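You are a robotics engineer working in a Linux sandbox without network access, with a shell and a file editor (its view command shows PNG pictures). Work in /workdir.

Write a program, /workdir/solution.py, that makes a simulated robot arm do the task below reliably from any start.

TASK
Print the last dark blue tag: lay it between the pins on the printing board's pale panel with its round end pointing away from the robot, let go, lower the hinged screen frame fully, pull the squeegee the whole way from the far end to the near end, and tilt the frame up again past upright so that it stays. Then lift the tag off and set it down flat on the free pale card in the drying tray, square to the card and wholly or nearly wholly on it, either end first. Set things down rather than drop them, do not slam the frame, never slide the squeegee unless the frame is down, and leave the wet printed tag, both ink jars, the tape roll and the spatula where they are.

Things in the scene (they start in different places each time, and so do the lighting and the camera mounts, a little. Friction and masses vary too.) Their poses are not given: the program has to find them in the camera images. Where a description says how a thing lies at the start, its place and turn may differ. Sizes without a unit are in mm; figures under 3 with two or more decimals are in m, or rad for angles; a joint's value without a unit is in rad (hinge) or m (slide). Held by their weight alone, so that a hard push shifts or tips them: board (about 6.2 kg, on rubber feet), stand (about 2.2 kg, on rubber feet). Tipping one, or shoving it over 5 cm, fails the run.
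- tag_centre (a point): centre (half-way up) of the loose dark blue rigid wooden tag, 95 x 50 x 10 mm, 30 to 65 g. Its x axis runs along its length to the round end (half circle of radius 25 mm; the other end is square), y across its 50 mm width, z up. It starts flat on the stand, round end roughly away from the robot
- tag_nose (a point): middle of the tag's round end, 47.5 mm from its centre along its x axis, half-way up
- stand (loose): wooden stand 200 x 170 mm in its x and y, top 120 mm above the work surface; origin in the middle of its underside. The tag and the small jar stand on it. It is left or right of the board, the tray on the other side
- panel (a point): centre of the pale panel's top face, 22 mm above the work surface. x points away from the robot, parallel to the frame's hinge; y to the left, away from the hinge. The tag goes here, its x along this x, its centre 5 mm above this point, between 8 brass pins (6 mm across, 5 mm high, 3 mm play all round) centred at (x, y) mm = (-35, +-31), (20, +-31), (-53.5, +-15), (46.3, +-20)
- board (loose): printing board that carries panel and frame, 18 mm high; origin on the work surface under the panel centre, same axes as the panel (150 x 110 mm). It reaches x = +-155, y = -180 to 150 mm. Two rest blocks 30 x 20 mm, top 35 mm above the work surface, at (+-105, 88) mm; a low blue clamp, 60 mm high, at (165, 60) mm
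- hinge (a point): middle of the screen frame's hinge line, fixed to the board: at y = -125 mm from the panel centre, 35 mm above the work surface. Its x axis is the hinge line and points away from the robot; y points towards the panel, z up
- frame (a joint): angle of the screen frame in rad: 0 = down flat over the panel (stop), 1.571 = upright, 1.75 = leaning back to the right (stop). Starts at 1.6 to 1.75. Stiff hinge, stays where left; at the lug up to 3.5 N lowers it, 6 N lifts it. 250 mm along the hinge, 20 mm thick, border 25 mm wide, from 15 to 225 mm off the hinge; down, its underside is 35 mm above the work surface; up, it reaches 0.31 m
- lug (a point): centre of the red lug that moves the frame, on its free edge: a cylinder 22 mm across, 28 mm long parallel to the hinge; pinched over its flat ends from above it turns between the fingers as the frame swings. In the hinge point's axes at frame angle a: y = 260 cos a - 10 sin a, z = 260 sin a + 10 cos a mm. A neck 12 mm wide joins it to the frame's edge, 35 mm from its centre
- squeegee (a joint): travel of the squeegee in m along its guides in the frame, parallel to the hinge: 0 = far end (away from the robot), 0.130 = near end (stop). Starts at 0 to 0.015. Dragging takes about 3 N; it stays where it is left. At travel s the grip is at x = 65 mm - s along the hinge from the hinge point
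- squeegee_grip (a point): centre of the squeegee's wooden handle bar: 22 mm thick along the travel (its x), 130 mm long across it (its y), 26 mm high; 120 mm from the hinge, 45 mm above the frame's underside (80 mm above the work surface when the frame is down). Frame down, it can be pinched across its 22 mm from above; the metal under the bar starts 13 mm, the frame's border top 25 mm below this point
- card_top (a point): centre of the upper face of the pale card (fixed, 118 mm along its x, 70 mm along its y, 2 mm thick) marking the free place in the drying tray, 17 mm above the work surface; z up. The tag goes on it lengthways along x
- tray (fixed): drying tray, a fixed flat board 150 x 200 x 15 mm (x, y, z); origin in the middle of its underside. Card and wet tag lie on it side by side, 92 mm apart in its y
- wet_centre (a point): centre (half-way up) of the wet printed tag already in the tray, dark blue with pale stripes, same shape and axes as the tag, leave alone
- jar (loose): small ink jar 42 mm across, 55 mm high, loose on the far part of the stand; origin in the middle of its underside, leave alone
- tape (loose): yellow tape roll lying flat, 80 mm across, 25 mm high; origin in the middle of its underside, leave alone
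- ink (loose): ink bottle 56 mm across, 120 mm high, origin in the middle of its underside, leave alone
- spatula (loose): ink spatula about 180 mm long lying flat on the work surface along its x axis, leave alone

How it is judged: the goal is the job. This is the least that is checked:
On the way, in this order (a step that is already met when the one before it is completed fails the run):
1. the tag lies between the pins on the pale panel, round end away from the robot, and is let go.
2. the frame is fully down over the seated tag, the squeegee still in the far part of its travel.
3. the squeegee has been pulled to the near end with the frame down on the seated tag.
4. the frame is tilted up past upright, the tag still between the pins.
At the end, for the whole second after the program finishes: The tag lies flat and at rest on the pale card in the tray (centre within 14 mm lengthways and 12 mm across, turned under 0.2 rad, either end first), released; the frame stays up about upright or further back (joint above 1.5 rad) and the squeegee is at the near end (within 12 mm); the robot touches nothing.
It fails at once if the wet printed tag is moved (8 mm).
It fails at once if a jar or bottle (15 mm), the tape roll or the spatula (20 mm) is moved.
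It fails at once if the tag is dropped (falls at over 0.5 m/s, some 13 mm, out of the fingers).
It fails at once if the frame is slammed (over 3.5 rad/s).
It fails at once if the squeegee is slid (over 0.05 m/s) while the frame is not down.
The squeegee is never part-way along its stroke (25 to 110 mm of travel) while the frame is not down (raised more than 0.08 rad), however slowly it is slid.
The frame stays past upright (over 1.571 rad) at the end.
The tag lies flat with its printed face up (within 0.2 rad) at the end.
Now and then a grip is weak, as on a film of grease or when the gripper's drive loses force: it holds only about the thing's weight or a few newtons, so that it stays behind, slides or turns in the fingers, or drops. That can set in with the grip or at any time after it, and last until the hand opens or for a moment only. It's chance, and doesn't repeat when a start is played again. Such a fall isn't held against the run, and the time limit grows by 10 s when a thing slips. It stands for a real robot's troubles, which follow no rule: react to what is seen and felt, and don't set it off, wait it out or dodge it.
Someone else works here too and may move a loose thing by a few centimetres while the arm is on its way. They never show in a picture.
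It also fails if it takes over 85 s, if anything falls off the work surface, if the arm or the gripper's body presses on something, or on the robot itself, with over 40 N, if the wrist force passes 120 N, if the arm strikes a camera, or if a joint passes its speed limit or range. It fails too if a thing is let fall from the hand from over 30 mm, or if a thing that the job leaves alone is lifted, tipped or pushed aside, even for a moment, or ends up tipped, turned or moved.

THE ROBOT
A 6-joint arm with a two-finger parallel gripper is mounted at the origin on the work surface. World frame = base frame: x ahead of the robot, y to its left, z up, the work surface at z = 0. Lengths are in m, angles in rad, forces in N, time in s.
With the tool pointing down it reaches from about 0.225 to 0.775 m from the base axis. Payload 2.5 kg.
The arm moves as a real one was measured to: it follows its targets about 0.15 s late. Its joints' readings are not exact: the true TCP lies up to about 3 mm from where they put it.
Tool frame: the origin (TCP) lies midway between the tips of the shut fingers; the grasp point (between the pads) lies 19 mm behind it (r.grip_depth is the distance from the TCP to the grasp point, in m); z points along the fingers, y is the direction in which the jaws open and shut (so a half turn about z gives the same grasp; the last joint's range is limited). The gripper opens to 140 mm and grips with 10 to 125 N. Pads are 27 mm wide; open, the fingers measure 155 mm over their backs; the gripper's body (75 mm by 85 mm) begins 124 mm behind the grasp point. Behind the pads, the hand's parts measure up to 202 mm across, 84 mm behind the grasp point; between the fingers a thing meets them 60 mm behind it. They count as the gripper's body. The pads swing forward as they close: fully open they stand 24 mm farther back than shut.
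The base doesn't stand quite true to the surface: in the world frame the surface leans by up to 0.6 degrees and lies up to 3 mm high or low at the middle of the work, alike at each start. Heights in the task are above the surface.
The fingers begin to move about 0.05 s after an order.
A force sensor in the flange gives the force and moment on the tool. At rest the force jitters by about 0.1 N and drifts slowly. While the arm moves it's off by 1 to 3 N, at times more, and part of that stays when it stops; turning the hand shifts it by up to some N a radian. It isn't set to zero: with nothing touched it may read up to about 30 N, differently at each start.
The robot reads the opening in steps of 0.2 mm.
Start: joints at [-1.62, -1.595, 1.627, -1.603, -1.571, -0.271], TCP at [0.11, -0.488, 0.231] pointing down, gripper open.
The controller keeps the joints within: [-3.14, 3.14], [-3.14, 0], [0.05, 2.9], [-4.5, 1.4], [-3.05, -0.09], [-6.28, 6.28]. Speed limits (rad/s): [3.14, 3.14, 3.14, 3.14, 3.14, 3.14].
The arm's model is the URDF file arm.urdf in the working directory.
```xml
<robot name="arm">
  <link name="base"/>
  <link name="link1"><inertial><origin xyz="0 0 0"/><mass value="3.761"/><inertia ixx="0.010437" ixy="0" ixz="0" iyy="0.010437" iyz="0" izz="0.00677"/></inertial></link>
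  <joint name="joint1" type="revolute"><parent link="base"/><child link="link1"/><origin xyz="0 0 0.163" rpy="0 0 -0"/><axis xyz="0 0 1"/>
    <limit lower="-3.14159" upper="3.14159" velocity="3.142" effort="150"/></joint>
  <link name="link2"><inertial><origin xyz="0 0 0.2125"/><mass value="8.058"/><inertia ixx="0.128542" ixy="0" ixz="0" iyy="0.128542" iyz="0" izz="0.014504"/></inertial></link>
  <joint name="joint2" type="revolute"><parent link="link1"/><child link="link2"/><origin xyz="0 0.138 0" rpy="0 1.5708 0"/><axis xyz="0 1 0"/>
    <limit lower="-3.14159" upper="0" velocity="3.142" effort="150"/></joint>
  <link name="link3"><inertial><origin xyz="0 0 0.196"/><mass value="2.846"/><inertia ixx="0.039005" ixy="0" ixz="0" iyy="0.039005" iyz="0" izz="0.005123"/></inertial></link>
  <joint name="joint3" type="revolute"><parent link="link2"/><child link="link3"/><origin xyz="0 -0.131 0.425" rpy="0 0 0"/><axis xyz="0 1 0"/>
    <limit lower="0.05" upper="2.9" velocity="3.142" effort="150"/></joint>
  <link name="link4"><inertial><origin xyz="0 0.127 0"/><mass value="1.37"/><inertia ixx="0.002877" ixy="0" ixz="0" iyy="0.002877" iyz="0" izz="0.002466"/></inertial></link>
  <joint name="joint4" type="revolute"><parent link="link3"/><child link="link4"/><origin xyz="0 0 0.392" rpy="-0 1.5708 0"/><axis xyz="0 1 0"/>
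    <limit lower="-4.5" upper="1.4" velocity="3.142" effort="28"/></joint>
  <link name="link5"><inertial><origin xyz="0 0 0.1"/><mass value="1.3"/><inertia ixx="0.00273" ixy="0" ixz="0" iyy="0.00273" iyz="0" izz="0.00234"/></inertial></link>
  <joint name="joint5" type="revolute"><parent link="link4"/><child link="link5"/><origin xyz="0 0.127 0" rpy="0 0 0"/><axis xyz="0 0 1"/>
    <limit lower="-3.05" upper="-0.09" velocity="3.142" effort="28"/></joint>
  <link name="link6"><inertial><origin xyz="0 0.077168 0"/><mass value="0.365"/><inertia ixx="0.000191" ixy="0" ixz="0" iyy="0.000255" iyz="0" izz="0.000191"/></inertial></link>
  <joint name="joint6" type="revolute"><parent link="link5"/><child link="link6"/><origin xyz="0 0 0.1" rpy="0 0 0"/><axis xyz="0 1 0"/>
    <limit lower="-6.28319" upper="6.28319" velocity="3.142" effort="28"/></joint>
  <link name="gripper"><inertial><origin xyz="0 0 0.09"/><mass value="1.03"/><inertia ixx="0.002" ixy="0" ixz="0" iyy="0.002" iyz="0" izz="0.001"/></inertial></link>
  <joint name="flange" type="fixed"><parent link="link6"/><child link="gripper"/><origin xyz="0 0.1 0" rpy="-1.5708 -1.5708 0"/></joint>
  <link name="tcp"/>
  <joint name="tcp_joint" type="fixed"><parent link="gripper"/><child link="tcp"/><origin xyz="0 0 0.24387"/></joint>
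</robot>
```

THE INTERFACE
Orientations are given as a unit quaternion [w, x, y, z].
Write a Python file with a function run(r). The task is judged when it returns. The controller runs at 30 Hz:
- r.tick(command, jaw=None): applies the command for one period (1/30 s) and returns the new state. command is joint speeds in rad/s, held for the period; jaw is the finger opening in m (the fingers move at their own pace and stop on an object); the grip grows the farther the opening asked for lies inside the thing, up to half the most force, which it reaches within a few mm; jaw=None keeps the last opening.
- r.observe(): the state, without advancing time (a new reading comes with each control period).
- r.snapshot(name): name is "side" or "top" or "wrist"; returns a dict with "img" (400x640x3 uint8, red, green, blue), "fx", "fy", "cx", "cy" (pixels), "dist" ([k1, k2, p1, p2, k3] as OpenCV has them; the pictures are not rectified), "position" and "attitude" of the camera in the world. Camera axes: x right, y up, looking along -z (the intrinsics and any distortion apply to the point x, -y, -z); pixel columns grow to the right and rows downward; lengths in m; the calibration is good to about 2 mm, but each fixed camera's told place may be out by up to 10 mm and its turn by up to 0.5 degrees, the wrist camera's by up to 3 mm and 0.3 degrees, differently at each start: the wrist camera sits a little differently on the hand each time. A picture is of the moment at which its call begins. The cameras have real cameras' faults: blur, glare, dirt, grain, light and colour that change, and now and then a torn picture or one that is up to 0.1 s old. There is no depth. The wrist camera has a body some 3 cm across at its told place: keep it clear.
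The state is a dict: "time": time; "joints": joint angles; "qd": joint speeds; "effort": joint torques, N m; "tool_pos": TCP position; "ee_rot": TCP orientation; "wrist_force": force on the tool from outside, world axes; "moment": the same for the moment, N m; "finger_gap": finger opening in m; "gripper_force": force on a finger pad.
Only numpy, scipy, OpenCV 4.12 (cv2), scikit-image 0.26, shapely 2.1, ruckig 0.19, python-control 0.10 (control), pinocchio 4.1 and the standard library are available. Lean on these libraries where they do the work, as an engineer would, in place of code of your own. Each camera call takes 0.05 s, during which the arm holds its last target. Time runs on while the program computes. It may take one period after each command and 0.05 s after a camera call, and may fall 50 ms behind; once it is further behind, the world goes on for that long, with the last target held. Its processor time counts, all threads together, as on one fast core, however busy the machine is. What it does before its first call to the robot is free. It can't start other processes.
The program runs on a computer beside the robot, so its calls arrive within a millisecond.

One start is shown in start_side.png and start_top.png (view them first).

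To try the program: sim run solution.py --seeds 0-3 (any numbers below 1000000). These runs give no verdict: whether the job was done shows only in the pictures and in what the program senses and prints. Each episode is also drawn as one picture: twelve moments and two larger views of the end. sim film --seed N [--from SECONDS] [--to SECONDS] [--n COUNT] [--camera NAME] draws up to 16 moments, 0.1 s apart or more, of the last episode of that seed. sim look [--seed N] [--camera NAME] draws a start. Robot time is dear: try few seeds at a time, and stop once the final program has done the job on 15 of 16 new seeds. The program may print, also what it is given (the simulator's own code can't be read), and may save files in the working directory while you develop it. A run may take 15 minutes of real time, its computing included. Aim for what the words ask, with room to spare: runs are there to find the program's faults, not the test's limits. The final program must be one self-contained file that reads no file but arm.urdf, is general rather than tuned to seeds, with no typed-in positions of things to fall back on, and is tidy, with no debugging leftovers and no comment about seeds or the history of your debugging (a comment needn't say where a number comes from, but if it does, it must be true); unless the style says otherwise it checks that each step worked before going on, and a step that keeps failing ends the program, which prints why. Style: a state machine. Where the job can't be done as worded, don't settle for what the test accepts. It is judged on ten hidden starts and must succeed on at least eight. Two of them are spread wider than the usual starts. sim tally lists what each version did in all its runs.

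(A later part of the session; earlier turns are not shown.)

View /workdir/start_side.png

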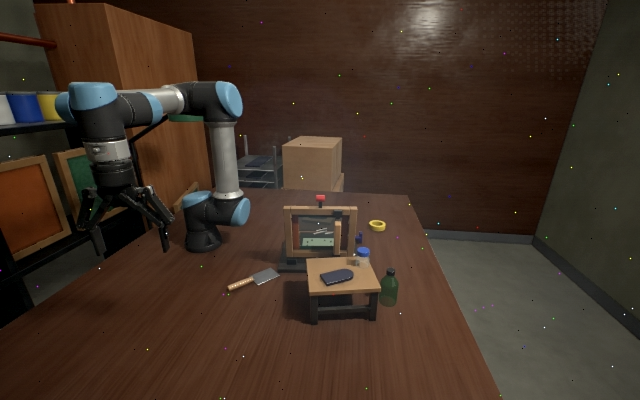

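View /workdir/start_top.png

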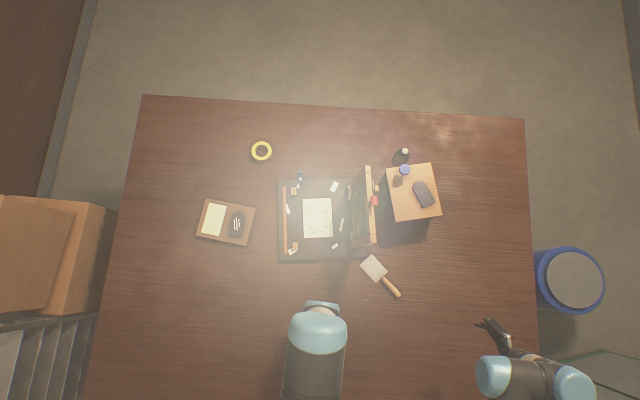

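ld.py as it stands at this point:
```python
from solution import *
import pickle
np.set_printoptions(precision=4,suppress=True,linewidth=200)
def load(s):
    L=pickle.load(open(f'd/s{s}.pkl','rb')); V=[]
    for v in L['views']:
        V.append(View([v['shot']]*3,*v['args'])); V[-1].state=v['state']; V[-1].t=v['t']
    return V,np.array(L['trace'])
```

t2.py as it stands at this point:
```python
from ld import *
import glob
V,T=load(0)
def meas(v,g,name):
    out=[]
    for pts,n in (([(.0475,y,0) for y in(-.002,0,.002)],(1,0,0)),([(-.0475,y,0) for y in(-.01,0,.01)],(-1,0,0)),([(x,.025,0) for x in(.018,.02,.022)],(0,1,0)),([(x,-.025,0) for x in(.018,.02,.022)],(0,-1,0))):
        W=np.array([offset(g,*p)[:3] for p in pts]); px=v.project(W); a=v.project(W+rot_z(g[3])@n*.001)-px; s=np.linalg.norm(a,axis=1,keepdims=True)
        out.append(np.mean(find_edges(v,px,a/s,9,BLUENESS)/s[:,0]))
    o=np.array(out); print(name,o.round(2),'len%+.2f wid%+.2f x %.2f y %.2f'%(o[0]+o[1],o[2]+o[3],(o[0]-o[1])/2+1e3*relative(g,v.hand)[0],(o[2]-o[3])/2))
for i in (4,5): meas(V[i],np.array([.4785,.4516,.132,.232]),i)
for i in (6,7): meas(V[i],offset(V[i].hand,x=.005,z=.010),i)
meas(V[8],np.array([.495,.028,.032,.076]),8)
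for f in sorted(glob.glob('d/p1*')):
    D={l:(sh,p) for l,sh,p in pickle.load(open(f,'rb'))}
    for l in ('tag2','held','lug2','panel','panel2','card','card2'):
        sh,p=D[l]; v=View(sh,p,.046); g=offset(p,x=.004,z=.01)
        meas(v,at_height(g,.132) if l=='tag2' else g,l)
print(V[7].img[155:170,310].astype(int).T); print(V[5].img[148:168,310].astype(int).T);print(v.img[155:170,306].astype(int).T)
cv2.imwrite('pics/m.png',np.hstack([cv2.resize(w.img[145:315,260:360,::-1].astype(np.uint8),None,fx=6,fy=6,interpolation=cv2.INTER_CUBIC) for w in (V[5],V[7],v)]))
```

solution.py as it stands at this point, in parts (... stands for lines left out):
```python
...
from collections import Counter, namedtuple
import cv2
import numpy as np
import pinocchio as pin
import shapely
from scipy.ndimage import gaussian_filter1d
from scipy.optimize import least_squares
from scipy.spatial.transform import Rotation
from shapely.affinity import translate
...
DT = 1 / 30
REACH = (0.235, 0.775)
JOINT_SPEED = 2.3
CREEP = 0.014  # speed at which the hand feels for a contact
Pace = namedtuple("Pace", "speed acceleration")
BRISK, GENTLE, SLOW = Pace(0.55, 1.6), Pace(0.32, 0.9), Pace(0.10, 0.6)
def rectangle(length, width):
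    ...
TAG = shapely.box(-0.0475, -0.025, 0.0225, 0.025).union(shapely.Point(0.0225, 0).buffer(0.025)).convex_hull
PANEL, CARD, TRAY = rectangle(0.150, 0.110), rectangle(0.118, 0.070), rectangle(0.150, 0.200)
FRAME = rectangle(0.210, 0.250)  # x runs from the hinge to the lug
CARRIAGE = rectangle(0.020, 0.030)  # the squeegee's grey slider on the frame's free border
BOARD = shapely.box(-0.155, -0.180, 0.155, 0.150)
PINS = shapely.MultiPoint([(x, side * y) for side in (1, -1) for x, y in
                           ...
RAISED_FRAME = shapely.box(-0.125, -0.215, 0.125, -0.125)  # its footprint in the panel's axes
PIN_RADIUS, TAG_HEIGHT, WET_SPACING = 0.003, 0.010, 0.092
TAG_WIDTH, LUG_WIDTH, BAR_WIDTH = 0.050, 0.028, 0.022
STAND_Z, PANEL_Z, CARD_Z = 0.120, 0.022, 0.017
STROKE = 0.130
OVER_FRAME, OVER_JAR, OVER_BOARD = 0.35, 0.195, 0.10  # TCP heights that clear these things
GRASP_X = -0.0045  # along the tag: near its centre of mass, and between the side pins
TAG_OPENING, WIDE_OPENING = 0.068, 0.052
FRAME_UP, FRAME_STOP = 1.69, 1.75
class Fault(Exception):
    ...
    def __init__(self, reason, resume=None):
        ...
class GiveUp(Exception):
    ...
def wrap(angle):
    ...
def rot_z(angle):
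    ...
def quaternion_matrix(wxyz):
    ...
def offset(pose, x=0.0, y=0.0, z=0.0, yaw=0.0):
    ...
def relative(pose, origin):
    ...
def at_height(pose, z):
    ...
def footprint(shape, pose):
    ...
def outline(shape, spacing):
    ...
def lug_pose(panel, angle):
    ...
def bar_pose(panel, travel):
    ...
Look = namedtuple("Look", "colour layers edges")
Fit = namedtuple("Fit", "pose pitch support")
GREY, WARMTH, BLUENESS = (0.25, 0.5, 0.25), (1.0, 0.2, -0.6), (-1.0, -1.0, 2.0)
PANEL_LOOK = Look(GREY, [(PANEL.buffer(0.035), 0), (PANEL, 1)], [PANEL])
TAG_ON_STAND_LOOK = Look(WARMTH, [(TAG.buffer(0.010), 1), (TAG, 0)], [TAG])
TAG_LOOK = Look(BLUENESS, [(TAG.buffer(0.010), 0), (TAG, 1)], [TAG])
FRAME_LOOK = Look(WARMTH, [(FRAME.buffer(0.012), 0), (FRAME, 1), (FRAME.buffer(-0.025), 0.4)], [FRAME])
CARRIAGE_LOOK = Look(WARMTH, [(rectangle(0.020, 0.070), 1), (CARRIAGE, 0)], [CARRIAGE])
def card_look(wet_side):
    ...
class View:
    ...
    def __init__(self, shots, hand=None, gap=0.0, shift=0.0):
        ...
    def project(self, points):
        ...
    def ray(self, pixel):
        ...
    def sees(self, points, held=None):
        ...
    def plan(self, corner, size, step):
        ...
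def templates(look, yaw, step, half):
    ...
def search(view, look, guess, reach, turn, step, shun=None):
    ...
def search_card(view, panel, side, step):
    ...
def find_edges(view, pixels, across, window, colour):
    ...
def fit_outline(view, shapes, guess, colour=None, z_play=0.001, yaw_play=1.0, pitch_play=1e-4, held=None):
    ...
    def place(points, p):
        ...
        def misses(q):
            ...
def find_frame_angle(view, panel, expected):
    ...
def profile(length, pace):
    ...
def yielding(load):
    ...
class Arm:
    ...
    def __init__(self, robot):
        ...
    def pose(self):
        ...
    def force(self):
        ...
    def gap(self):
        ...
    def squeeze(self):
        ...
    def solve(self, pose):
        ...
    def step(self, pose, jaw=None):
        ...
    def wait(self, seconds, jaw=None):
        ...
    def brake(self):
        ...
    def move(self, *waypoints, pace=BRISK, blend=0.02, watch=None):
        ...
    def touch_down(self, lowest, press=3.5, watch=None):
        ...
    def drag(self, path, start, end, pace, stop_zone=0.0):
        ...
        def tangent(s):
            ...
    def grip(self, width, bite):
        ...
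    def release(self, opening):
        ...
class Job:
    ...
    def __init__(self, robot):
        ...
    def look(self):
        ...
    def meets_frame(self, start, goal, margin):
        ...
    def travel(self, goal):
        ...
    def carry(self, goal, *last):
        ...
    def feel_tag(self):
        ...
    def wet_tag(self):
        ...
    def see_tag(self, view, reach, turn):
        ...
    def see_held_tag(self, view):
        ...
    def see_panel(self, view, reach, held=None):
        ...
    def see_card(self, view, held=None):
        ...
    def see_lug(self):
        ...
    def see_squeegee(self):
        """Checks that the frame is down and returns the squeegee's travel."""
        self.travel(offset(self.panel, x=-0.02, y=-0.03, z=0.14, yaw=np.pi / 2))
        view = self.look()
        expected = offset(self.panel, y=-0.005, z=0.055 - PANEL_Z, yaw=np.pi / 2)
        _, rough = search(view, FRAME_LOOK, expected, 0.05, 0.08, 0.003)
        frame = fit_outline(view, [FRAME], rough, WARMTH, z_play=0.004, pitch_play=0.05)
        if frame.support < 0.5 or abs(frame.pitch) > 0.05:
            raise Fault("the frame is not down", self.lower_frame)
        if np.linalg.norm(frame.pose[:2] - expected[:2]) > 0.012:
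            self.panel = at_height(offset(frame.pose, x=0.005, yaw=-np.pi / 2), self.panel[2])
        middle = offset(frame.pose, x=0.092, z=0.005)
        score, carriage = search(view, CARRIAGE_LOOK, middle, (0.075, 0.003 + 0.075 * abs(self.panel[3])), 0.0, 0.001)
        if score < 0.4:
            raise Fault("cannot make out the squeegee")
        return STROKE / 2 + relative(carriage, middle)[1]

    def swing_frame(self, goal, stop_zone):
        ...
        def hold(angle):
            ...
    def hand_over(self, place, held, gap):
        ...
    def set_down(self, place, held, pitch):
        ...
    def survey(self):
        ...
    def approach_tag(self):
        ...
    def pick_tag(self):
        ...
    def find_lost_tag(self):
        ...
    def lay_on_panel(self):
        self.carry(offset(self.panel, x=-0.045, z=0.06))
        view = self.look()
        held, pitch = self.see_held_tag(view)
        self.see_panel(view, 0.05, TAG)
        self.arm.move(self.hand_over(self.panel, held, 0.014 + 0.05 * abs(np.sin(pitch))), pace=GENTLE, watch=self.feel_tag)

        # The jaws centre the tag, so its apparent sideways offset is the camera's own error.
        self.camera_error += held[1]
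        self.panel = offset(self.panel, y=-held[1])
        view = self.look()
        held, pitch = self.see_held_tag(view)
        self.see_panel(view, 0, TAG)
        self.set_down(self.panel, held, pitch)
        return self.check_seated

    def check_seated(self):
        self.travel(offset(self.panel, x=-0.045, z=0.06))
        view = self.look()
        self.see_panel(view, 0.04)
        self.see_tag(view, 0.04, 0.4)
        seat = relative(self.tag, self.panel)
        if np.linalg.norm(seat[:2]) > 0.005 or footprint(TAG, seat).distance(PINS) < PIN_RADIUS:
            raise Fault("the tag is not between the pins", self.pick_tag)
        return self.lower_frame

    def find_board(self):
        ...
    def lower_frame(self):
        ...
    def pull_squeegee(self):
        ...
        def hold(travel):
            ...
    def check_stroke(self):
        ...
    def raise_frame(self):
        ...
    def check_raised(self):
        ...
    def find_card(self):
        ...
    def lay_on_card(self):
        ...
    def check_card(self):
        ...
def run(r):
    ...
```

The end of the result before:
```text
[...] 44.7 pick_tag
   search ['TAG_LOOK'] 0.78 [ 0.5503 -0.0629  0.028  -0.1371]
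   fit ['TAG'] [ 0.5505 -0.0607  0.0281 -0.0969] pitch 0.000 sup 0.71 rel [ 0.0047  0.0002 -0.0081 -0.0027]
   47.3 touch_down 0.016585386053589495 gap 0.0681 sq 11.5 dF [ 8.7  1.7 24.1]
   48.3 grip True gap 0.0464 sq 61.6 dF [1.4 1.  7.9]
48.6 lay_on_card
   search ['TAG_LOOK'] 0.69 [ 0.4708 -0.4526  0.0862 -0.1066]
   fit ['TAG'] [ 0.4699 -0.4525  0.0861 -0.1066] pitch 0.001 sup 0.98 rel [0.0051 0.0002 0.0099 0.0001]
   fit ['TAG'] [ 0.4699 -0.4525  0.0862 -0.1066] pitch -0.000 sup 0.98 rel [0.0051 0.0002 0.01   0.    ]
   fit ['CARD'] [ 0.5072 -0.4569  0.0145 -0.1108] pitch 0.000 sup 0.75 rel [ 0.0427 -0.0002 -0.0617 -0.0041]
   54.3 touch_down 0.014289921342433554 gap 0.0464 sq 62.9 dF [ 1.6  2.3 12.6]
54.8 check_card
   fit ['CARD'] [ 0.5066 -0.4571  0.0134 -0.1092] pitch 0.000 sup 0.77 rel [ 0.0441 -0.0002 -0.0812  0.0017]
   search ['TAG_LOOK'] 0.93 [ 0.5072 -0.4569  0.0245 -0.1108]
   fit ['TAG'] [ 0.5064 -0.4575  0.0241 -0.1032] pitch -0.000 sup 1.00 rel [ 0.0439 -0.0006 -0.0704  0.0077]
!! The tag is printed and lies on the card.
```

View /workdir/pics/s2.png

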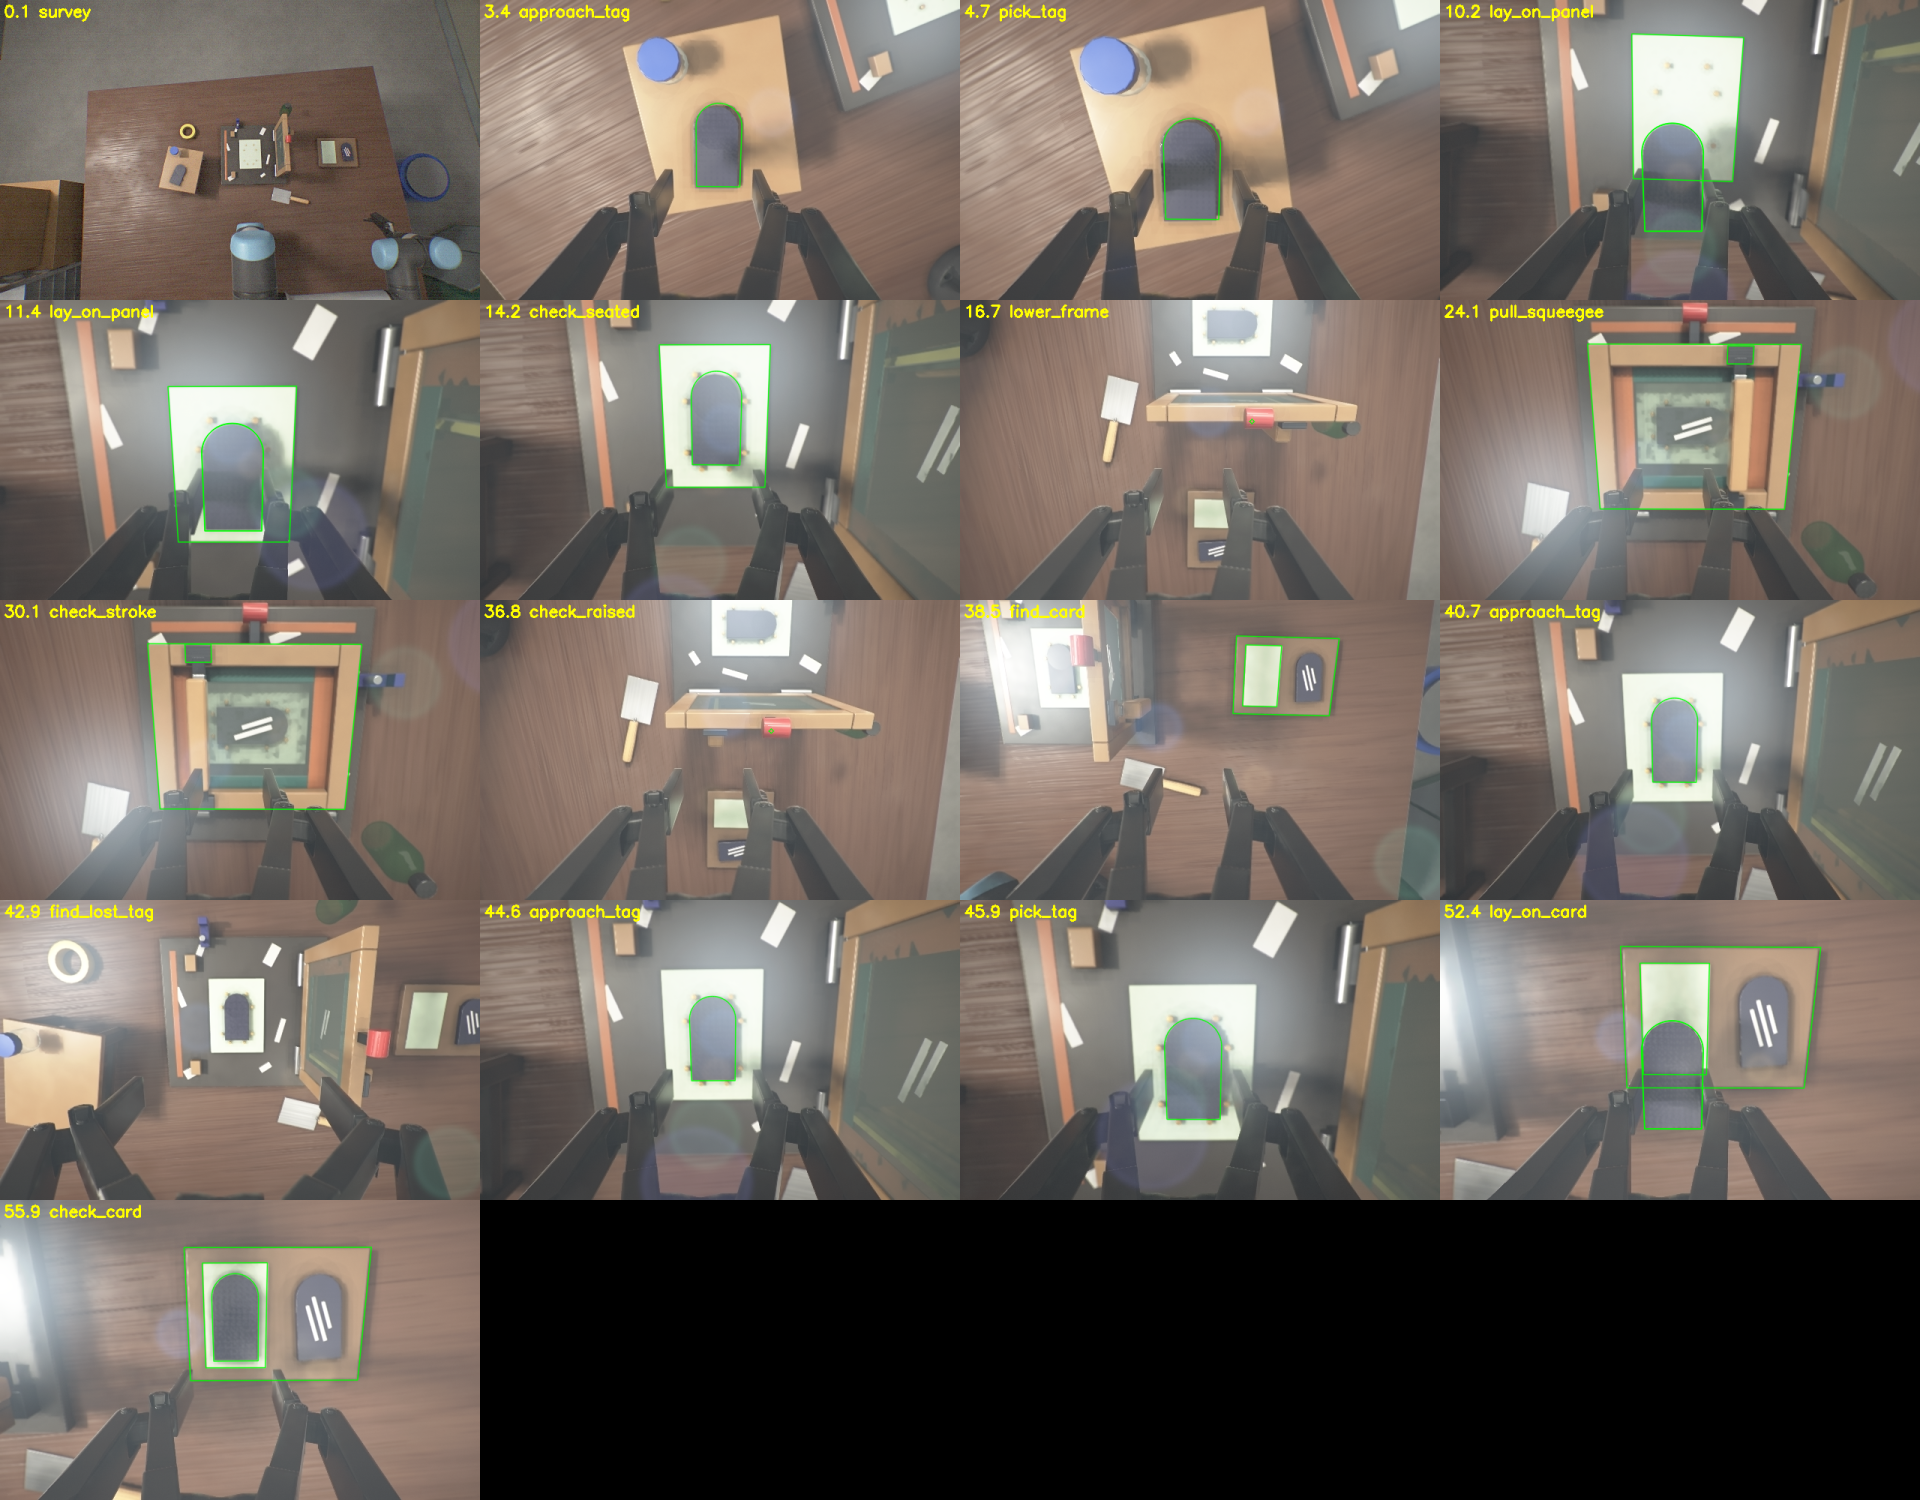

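```bash
cd /workdir; grep -E "lug|grip|drag|touch|FRAME'|CARR" d/s0.log d/s1.log; cat > t2.py <<'E'
from ld import *
import re
for s in (0,1,2):
    V,T=load(s); L=open(f'd/s{s}.log').read()
    P=np.array(re.search(r"check_seated\n.*\n.*?\] \[(.*?)\]",L)[1].split(),float)
    v=[v for v in V if v.state=='lower_frame'][0]; print('panel from lug view',relative(fit_outline(v,[PANEL],P,GREY).pose,P))
    m=(abs(T[:,7]-.0263)<.001)&(T[:,8]>20); X=(T[m,1:4]-P[:3])@rot_z(P[3]); print((X[::14,0]*1e3).round(1))
ims=[]
for i in (5,11,14):
    im=V[i].img[80:310,240:380]; ims+=[im[...,::-1],np.dstack([128+3*im@np.float32(BLUENESS)]*3)]
cv2.imwrite('pics/m.png',cv2.resize(np.hstack(ims).clip(0,255).astype(np.uint8),None,fx=2.3,fy=2.3,interpolation=cv2.INTER_CUBIC))
E
python3 t2.py
```

View /workdir/pics/m.png

```text
d/s0.log:   6.3 touch_down 0.11829432660980463 gap 0.0681 sq 5.9 dF [ 3.4  2.6 11.9]
d/s0.log:   7.3 grip True gap 0.0464 sq 61.6 dF [3.1 1.5 7.1]
d/s0.log:   13.0 touch_down 0.02172379714182942 gap 0.0464 sq 63.1 dF [ 2.   0.8 15.1]
d/s0.log:   lug [1.69   1.788  0.0054]
d/s0.log:   18.9 grip True gap 0.0264 sq 35.5 dF [23.1  2.7  4.9]
d/s0.log:   23.3 drag (np.float64(-0.03160467328648039), True) gap 0.0264 sq 43.0 dF [19.8 10.  22.5]
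d/s0.log:   fit ['FRAME'] [0.4931 0.0188 0.0527 1.6424] pitch 0.001 sup 0.95 rel [ 0.0213 -0.0204 -0.1097 -0.0051]
d/s0.log:   search ['CARRIAGE_LOOK'] 0.79 [0.5375 0.1148 0.0577 1.6424]
d/s0.log:   27.1 grip True gap 0.0197 sq 43.8 dF [1.7 1.1 6.2]
d/s0.log:   29.6 drag (np.float64(0.1288909845104609), True) gap 0.0197 sq 43.0 dF [14.9  4.3 11.4]
d/s0.log:   fit ['FRAME'] [0.4932 0.0189 0.0533 1.6429] pitch 0.001 sup 0.96 rel [ 0.0216 -0.021  -0.109  -0.0048]
d/s0.log:   search ['CARRIAGE_LOOK'] 0.76 [0.4206 0.1079 0.0583 1.6429]
d/s0.log:   33.2 grip True gap 0.0264 sq 36.3 dF [5.  1.3 2.4]
d/s0.log:   36.2 drag (np.float64(1.69), True) gap 0.0262 sq 35.7 dF [ 3.9  7.  12.4]
d/s0.log:   lug [1.69   1.696  0.0038]
d/s0.log:   44.6 touch_down 0.017476551356726804 gap 0.0681 sq 13.0 dF [10.4  0.9 26. ]
d/s0.log:   45.6 grip True gap 0.0464 sq 61.7 dF [1.8 0.9 9.7]
d/s0.log:   51.0 touch_down 0.023303989216106352 gap 0.0455 sq 68.1 dF [0.5 0.6 4.3]
d/s1.log:   6.3 touch_down 0.11827557401768814 gap 0.0681 sq 7.4 dF [ 5.1  2.2 14.9]
d/s1.log:   7.2 grip True gap 0.0464 sq 61.8 dF [ 4.   2.8 11.8]
d/s1.log:   12.6 touch_down 0.021545466802371606 gap 0.0464 sq 63.2 dF [ 1.8  1.6 16. ]
d/s1.log:   lug [1.69   1.74   0.0066]
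d/s1.log:   18.8 grip True gap 0.0264 sq 36.2 dF [23.1  2.2  3.9]
d/s1.log:   22.9 drag (np.float64(-0.014065147830454258), True) gap 0.0264 sq 40.7 dF [16.1  9.6 15.8]
d/s1.log:   fit ['FRAME'] [0.5226 0.0388 0.0527 1.4723] pitch 0.001 sup 0.93 rel [ 0.0219 -0.0206 -0.1093 -0.0043]
d/s1.log:   search ['CARRIAGE_LOOK'] 0.66 [0.5867 0.1253 0.0577 1.4723]
d/s1.log:   26.8 grip True gap 0.0197 sq 43.9 dF [2.6 0.8 5.6]
d/s1.log:   29.3 drag (np.float64(0.12919584924770422), True) gap 0.0197 sq 43.2 dF [15.5  4.4 12.5]
d/s1.log:   fit ['FRAME'] [0.5228 0.0389 0.0531 1.471 ] pitch 0.003 sup 0.94 rel [ 0.0223 -0.0212 -0.1089 -0.0058]
d/s1.log:   search ['CARRIAGE_LOOK'] 0.67 [0.4669 0.1384 0.0581 1.471 ]
d/s1.log:   33.0 grip True gap 0.0264 sq 36.4 dF [2.3 0.5 2.7]
d/s1.log:   36.0 drag (np.float64(1.69), True) gap 0.0262 sq 35.8 dF [ 4.9  6.6 12.7]
d/s1.log:   lug [1.69   1.662  0.0036]
d/s1.log:   44.4 touch_down 0.017358880029127662 gap 0.0681 sq 11.0 dF [ 8.3  1.  22.3]
d/s1.log:   45.3 grip True gap 0.0464 sq 61.7 dF [1.7 0.6 8.9]
d/s1.log:   51.3 touch_down 0.014969920400801601 gap 0.0464 sq 63.1 dF [ 2.1  2.4 13.8]
panel from lug view [ 0.0025 -0.0054  0.      0.0006]
[2.6 3.2 3.2 2.8 2.1 1.4 0.8 0.8 0.7 0.7 0.5 0.5 1.1 1.6 2.2 2.8 3.1]
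panel from lug view [ 0.0034 -0.0048  0.      0.0002]
[2.5 3.1 3.  2.6 1.9 1.1 0.4 0.4 0.4 0.4 0.2 0.6 1.2 1.9 2.6 3.  3.1]
panel from lug view [ 0.0057 -0.0052  0.      0.    ]
[3.5 4.3 4.  3.1 2.1 1.1 0.6 0.5 0.5 0.2 0.6 1.3 2.2 3.2 4.  4.3]
```

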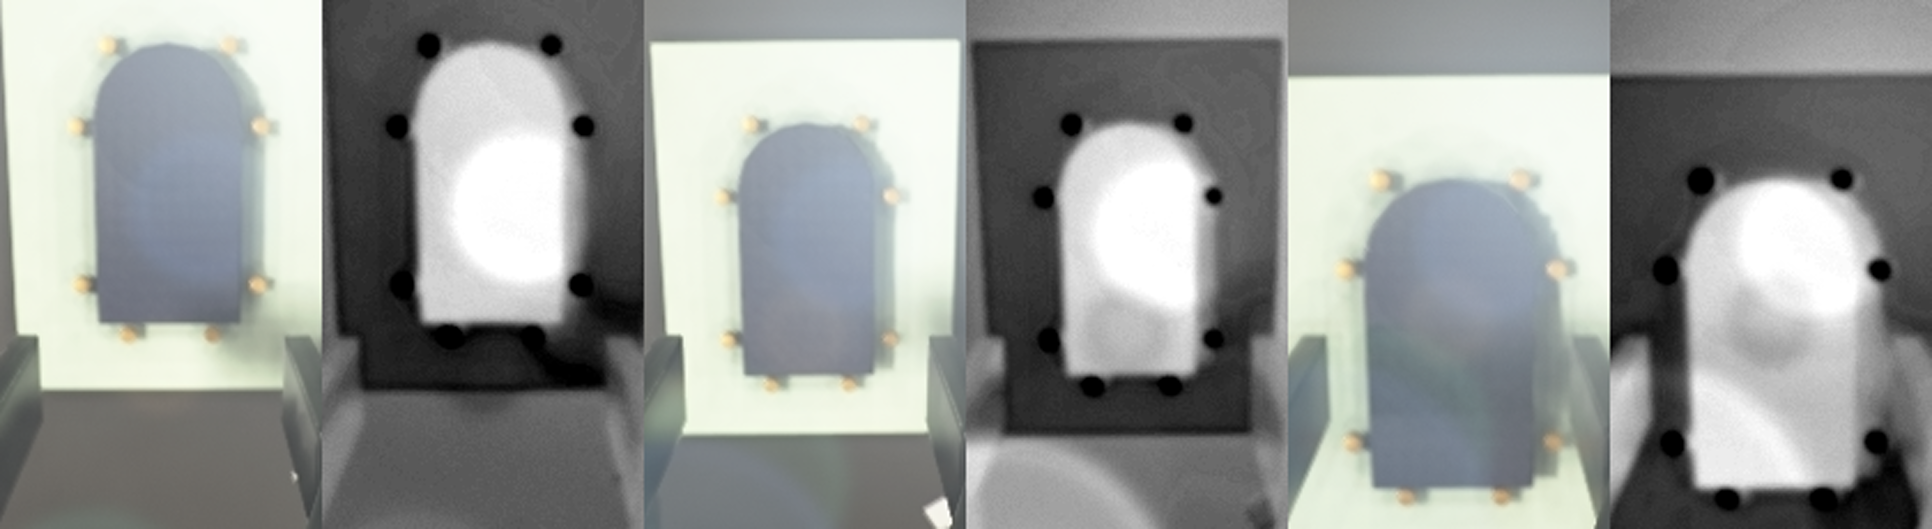

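```bash
cd /workdir; tail -14 d/s0.log; python3 -c "
from ld import *
V,T=load(0); print(T[(T[:,0]>50.3)&(T[:,0]<51.4)][:,:12]); print(T[(T[:,0]>45.5)&(T[:,0]<50.3)][::8,[0,7,8]].T)
V,T=load(2); print(T[(T[:,0]>8.9)&(T[:,0]<9.5)][::3,:4])"
```

View /workdir/pics/film_9_0.png

```text
   fit ['TAG'] [0.4908 0.0274 0.0318 0.0721] pitch 0.000 sup 0.91 rel [ 0.0048 -0.0002 -0.0083  0.0007]
   44.6 touch_down 0.017476551356726804 gap 0.0681 sq 13.0 dF [10.4  0.9 26. ]
   45.6 grip True gap 0.0464 sq 61.7 dF [1.8 0.9 9.7]
46.0 lay_on_card
   search ['TAG_LOOK'] 0.69 [ 0.3942 -0.3831  0.0865  0.1426]
   fit ['TAG'] [ 0.3937 -0.3829  0.0863  0.1426] pitch 0.071 sup 1.00 rel [0.0055 0.     0.0098 0.    ]
   fit ['TAG'] [ 0.393  -0.3832  0.0865  0.1426] pitch 0.000 sup 0.73 rel [ 0.0048 -0.0002  0.01    0.    ]
   fit ['CARD'] [ 0.4296 -0.3817  0.0154  0.1402] pitch 0.000 sup 0.71 rel [ 0.0412 -0.0038 -0.0611 -0.0023]
   51.0 touch_down 0.023303989216106352 gap 0.0455 sq 68.1 dF [0.5 0.6 4.3]
51.5 check_card
   fit ['CARD'] [ 0.4289 -0.382   0.014   0.141 ] pitch 0.000 sup 0.66 rel [ 0.0439 -0.0001 -0.0814  0.001 ]
   search ['TAG_LOOK'] 0.85 [ 0.4276 -0.3817  0.0254  0.1402]
   fit ['TAG'] [ 0.4283 -0.3822  0.0249  0.139 ] pitch -0.001 sup 1.00 rel [ 0.0433 -0.0003 -0.0705 -0.0011]
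!! The tag is printed and lies on the card.
[[ 50.325    0.4039  -0.3831   0.054    1.474   14.1333 -30.947    0.0455  67.168    0.4112  -0.3828   0.0433]
 [ 50.3583   0.4057  -0.3831   0.0514   1.8444  13.5481 -31.1882   0.0455  67.1679   0.4131  -0.3827   0.0406]
 [ 50.3917   0.4075  -0.383    0.0488   1.9713  13.7918 -31.3365   0.0455  67.1681   0.4149  -0.3826   0.038 ]
 [ 50.425    0.4093  -0.3829   0.0461   1.1878  13.7362 -30.9197   0.0455  67.168    0.4167  -0.3825   0.0353]
 [ 50.4583   0.4111  -0.3828   0.0434   1.174   14.5932 -31.1867   0.0455  67.1678   0.4185  -0.3824   0.0327]
 [ 50.4917   0.4129  -0.3827   0.0408   1.1002  13.9373 -31.5069   0.0455  67.1681   0.4202  -0.3824   0.0302]
 [ 50.525    0.4147  -0.3826   0.0382   0.6498  13.6932 -32.0758   0.0455  67.1679   0.4217  -0.3823   0.0279]
 [ 50.5583   0.4165  -0.3826   0.0356   1.9828  14.1533 -31.4886   0.0455  67.1678   0.423   -0.3822   0.0262]
 [ 50.5917   0.4182  -0.3825   0.0331   1.5742  13.974  -30.8302   0.0455  67.168    0.4239  -0.3822   0.0248]
 [ 50.625    0.4197  -0.3823   0.0308   1.3307  14.4546 -30.7588   0.0455  67.1678   0.4245  -0.3822   0.024 ]
 [ 50.6583   0.421   -0.3823   0.0288   2.0284  14.7501 -31.5533   0.0455  67.1677   0.4248  -0.3822   0.0235]
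 [ 50.6917   0.4221  -0.3822   0.0272   2.4295  14.4796 -31.6079   0.0455  67.1677   0.4249  -0.3822   0.0234]
 [ 50.725    0.423   -0.3821   0.0259   1.6195  14.005  -30.9143   0.0455  67.1677   0.4249  -0.3822   0.0234]
 [ 50.7583   0.4236  -0.3821   0.025    1.6035  14.286  -30.0061   0.0455  67.3109   0.4249  -0.3822   0.0234]
 [ 50.7917   0.4241  -0.3822   0.0245   0.6544  13.6468 -26.7345   0.0455  67.5247   0.4249  -0.3822   0.0234]
 [ 50.825    0.4244  -0.3823   0.0242   0.84    14.1113 -25.7289   0.0455  67.6056   0.4249  -0.3822   0.0234]
 [ 50.8583   0.4247  -0.3824   0.0241   0.3854  14.2046 -25.3549   0.0455  67.6492   0.4249  -0.3822   0.0229]
 [ 50.8917   0.4248  -0.3824   0.024    0.2019  14.1641 -25.1339   0.0455  67.6869   0.4249  -0.3822   0.0224]
 [ 50.925    0.4249  -0.3825   0.0238   0.1399  13.6339 -24.2208   0.0455  67.7483   0.4249  -0.3822   0.022 ]
 [ 50.9583   0.425   -0.3825   0.0236   0.0344  14.1389 -22.9781   0.0455  67.8345   0.4249  -0.3822   0.0215]
 [ 50.9917   0.4251  -0.3826   0.0233   0.3317  14.6173 -21.8642   0.0455  67.9472   0.4249  -0.3822   0.021 ]
 [ 51.025    0.4251  -0.3827   0.023   -0.1467  14.011  -21.0552   0.0455  68.0607   0.4249  -0.3822   0.0233]
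 [ 51.0583   0.4251  -0.3827   0.0229  -0.2454  13.6703 -21.1519   0.0455  68.1121   0.4249  -0.3822   0.0233]
 [ 51.0917   0.4251  -0.3826   0.023    0.4828  13.8589 -22.8451   0.0455  67.9942   0.4249  -0.3822   0.0233]
 [ 51.125    0.4252  -0.3826   0.0233   1.0497  13.3929 -24.1874   0.0455  67.8286   0.4249  -0.3822   0.0233]
 [ 51.1583   0.4252  -0.3826   0.0235   1.4057  13.5143 -25.3008   0.0455  67.7195   0.4249  -0.3822   0.0233]
 [ 51.1917   0.4252  -0.3826   0.0236   1.8202  13.4374 -25.9881   0.0455  67.6545   0.4249  -0.3822   0.0233]
 [ 51.225    0.4252  -0.3826   0.0236   2.4721  13.6422 -27.1085   0.0468  46.5935   0.4249  -0.3822   0.0233]
 [ 51.2583   0.4252  -0.3825   0.0236   2.2213  13.7678 -27.5589   0.0482  26.7127   0.4249  -0.3822   0.0233]
 [ 51.2917   0.4252  -0.3825   0.0236   1.9927  14.0522 -28.4322   0.0495   7.5381   0.4249  -0.3822   0.0233]
 [ 51.325    0.425   -0.3823   0.0235   1.635   14.012  -30.434    0.0508   0.       0.4249  -0.3822   0.0233]
 [ 51.3583   0.4249  -0.3822   0.0234   1.9274  13.8626 -30.9298   0.0524   0.       0.4249  -0.3822   0.0233]
 [ 51.3917   0.4249  -0.3822   0.0233   1.8999  14.1777 -30.5041   0.0553   0.       0.4249  -0.3822   0.0233]]
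[[45.5083 45.775  46.0417 46.3083 46.575  46.8417 47.1083 47.375  47.6417 47.9083 48.175  48.4417 48.7083 48.975  49.2417 49.5083 49.9917 50.2583]
 [ 0.0464  0.0464  0.0464  0.0464  0.0464  0.0464  0.0464  0.0464  0.0464  0.0464  0.0473  0.0455  0.0455  0.0455  0.0455  0.0455  0.0455  0.0455]
 [61.6026 61.9147 61.9206 61.9229 61.9261 61.9256 61.9266 61.9233 61.925  61.928  49.3796 67.164  67.1674 67.1681 67.1678 67.168  67.1682 67.1679]]
[[ 8.9167  0.486   0.0465  0.195 ]
 [ 9.0167  0.4908  0.016   0.1949]
 [ 9.1167  0.4948 -0.0106  0.1948]
 [ 9.2167  0.4978 -0.0301  0.1922]
 [ 9.3167  0.4995 -0.0417  0.1832]
 [ 9.4167  0.5003 -0.0461  0.1664]]
```

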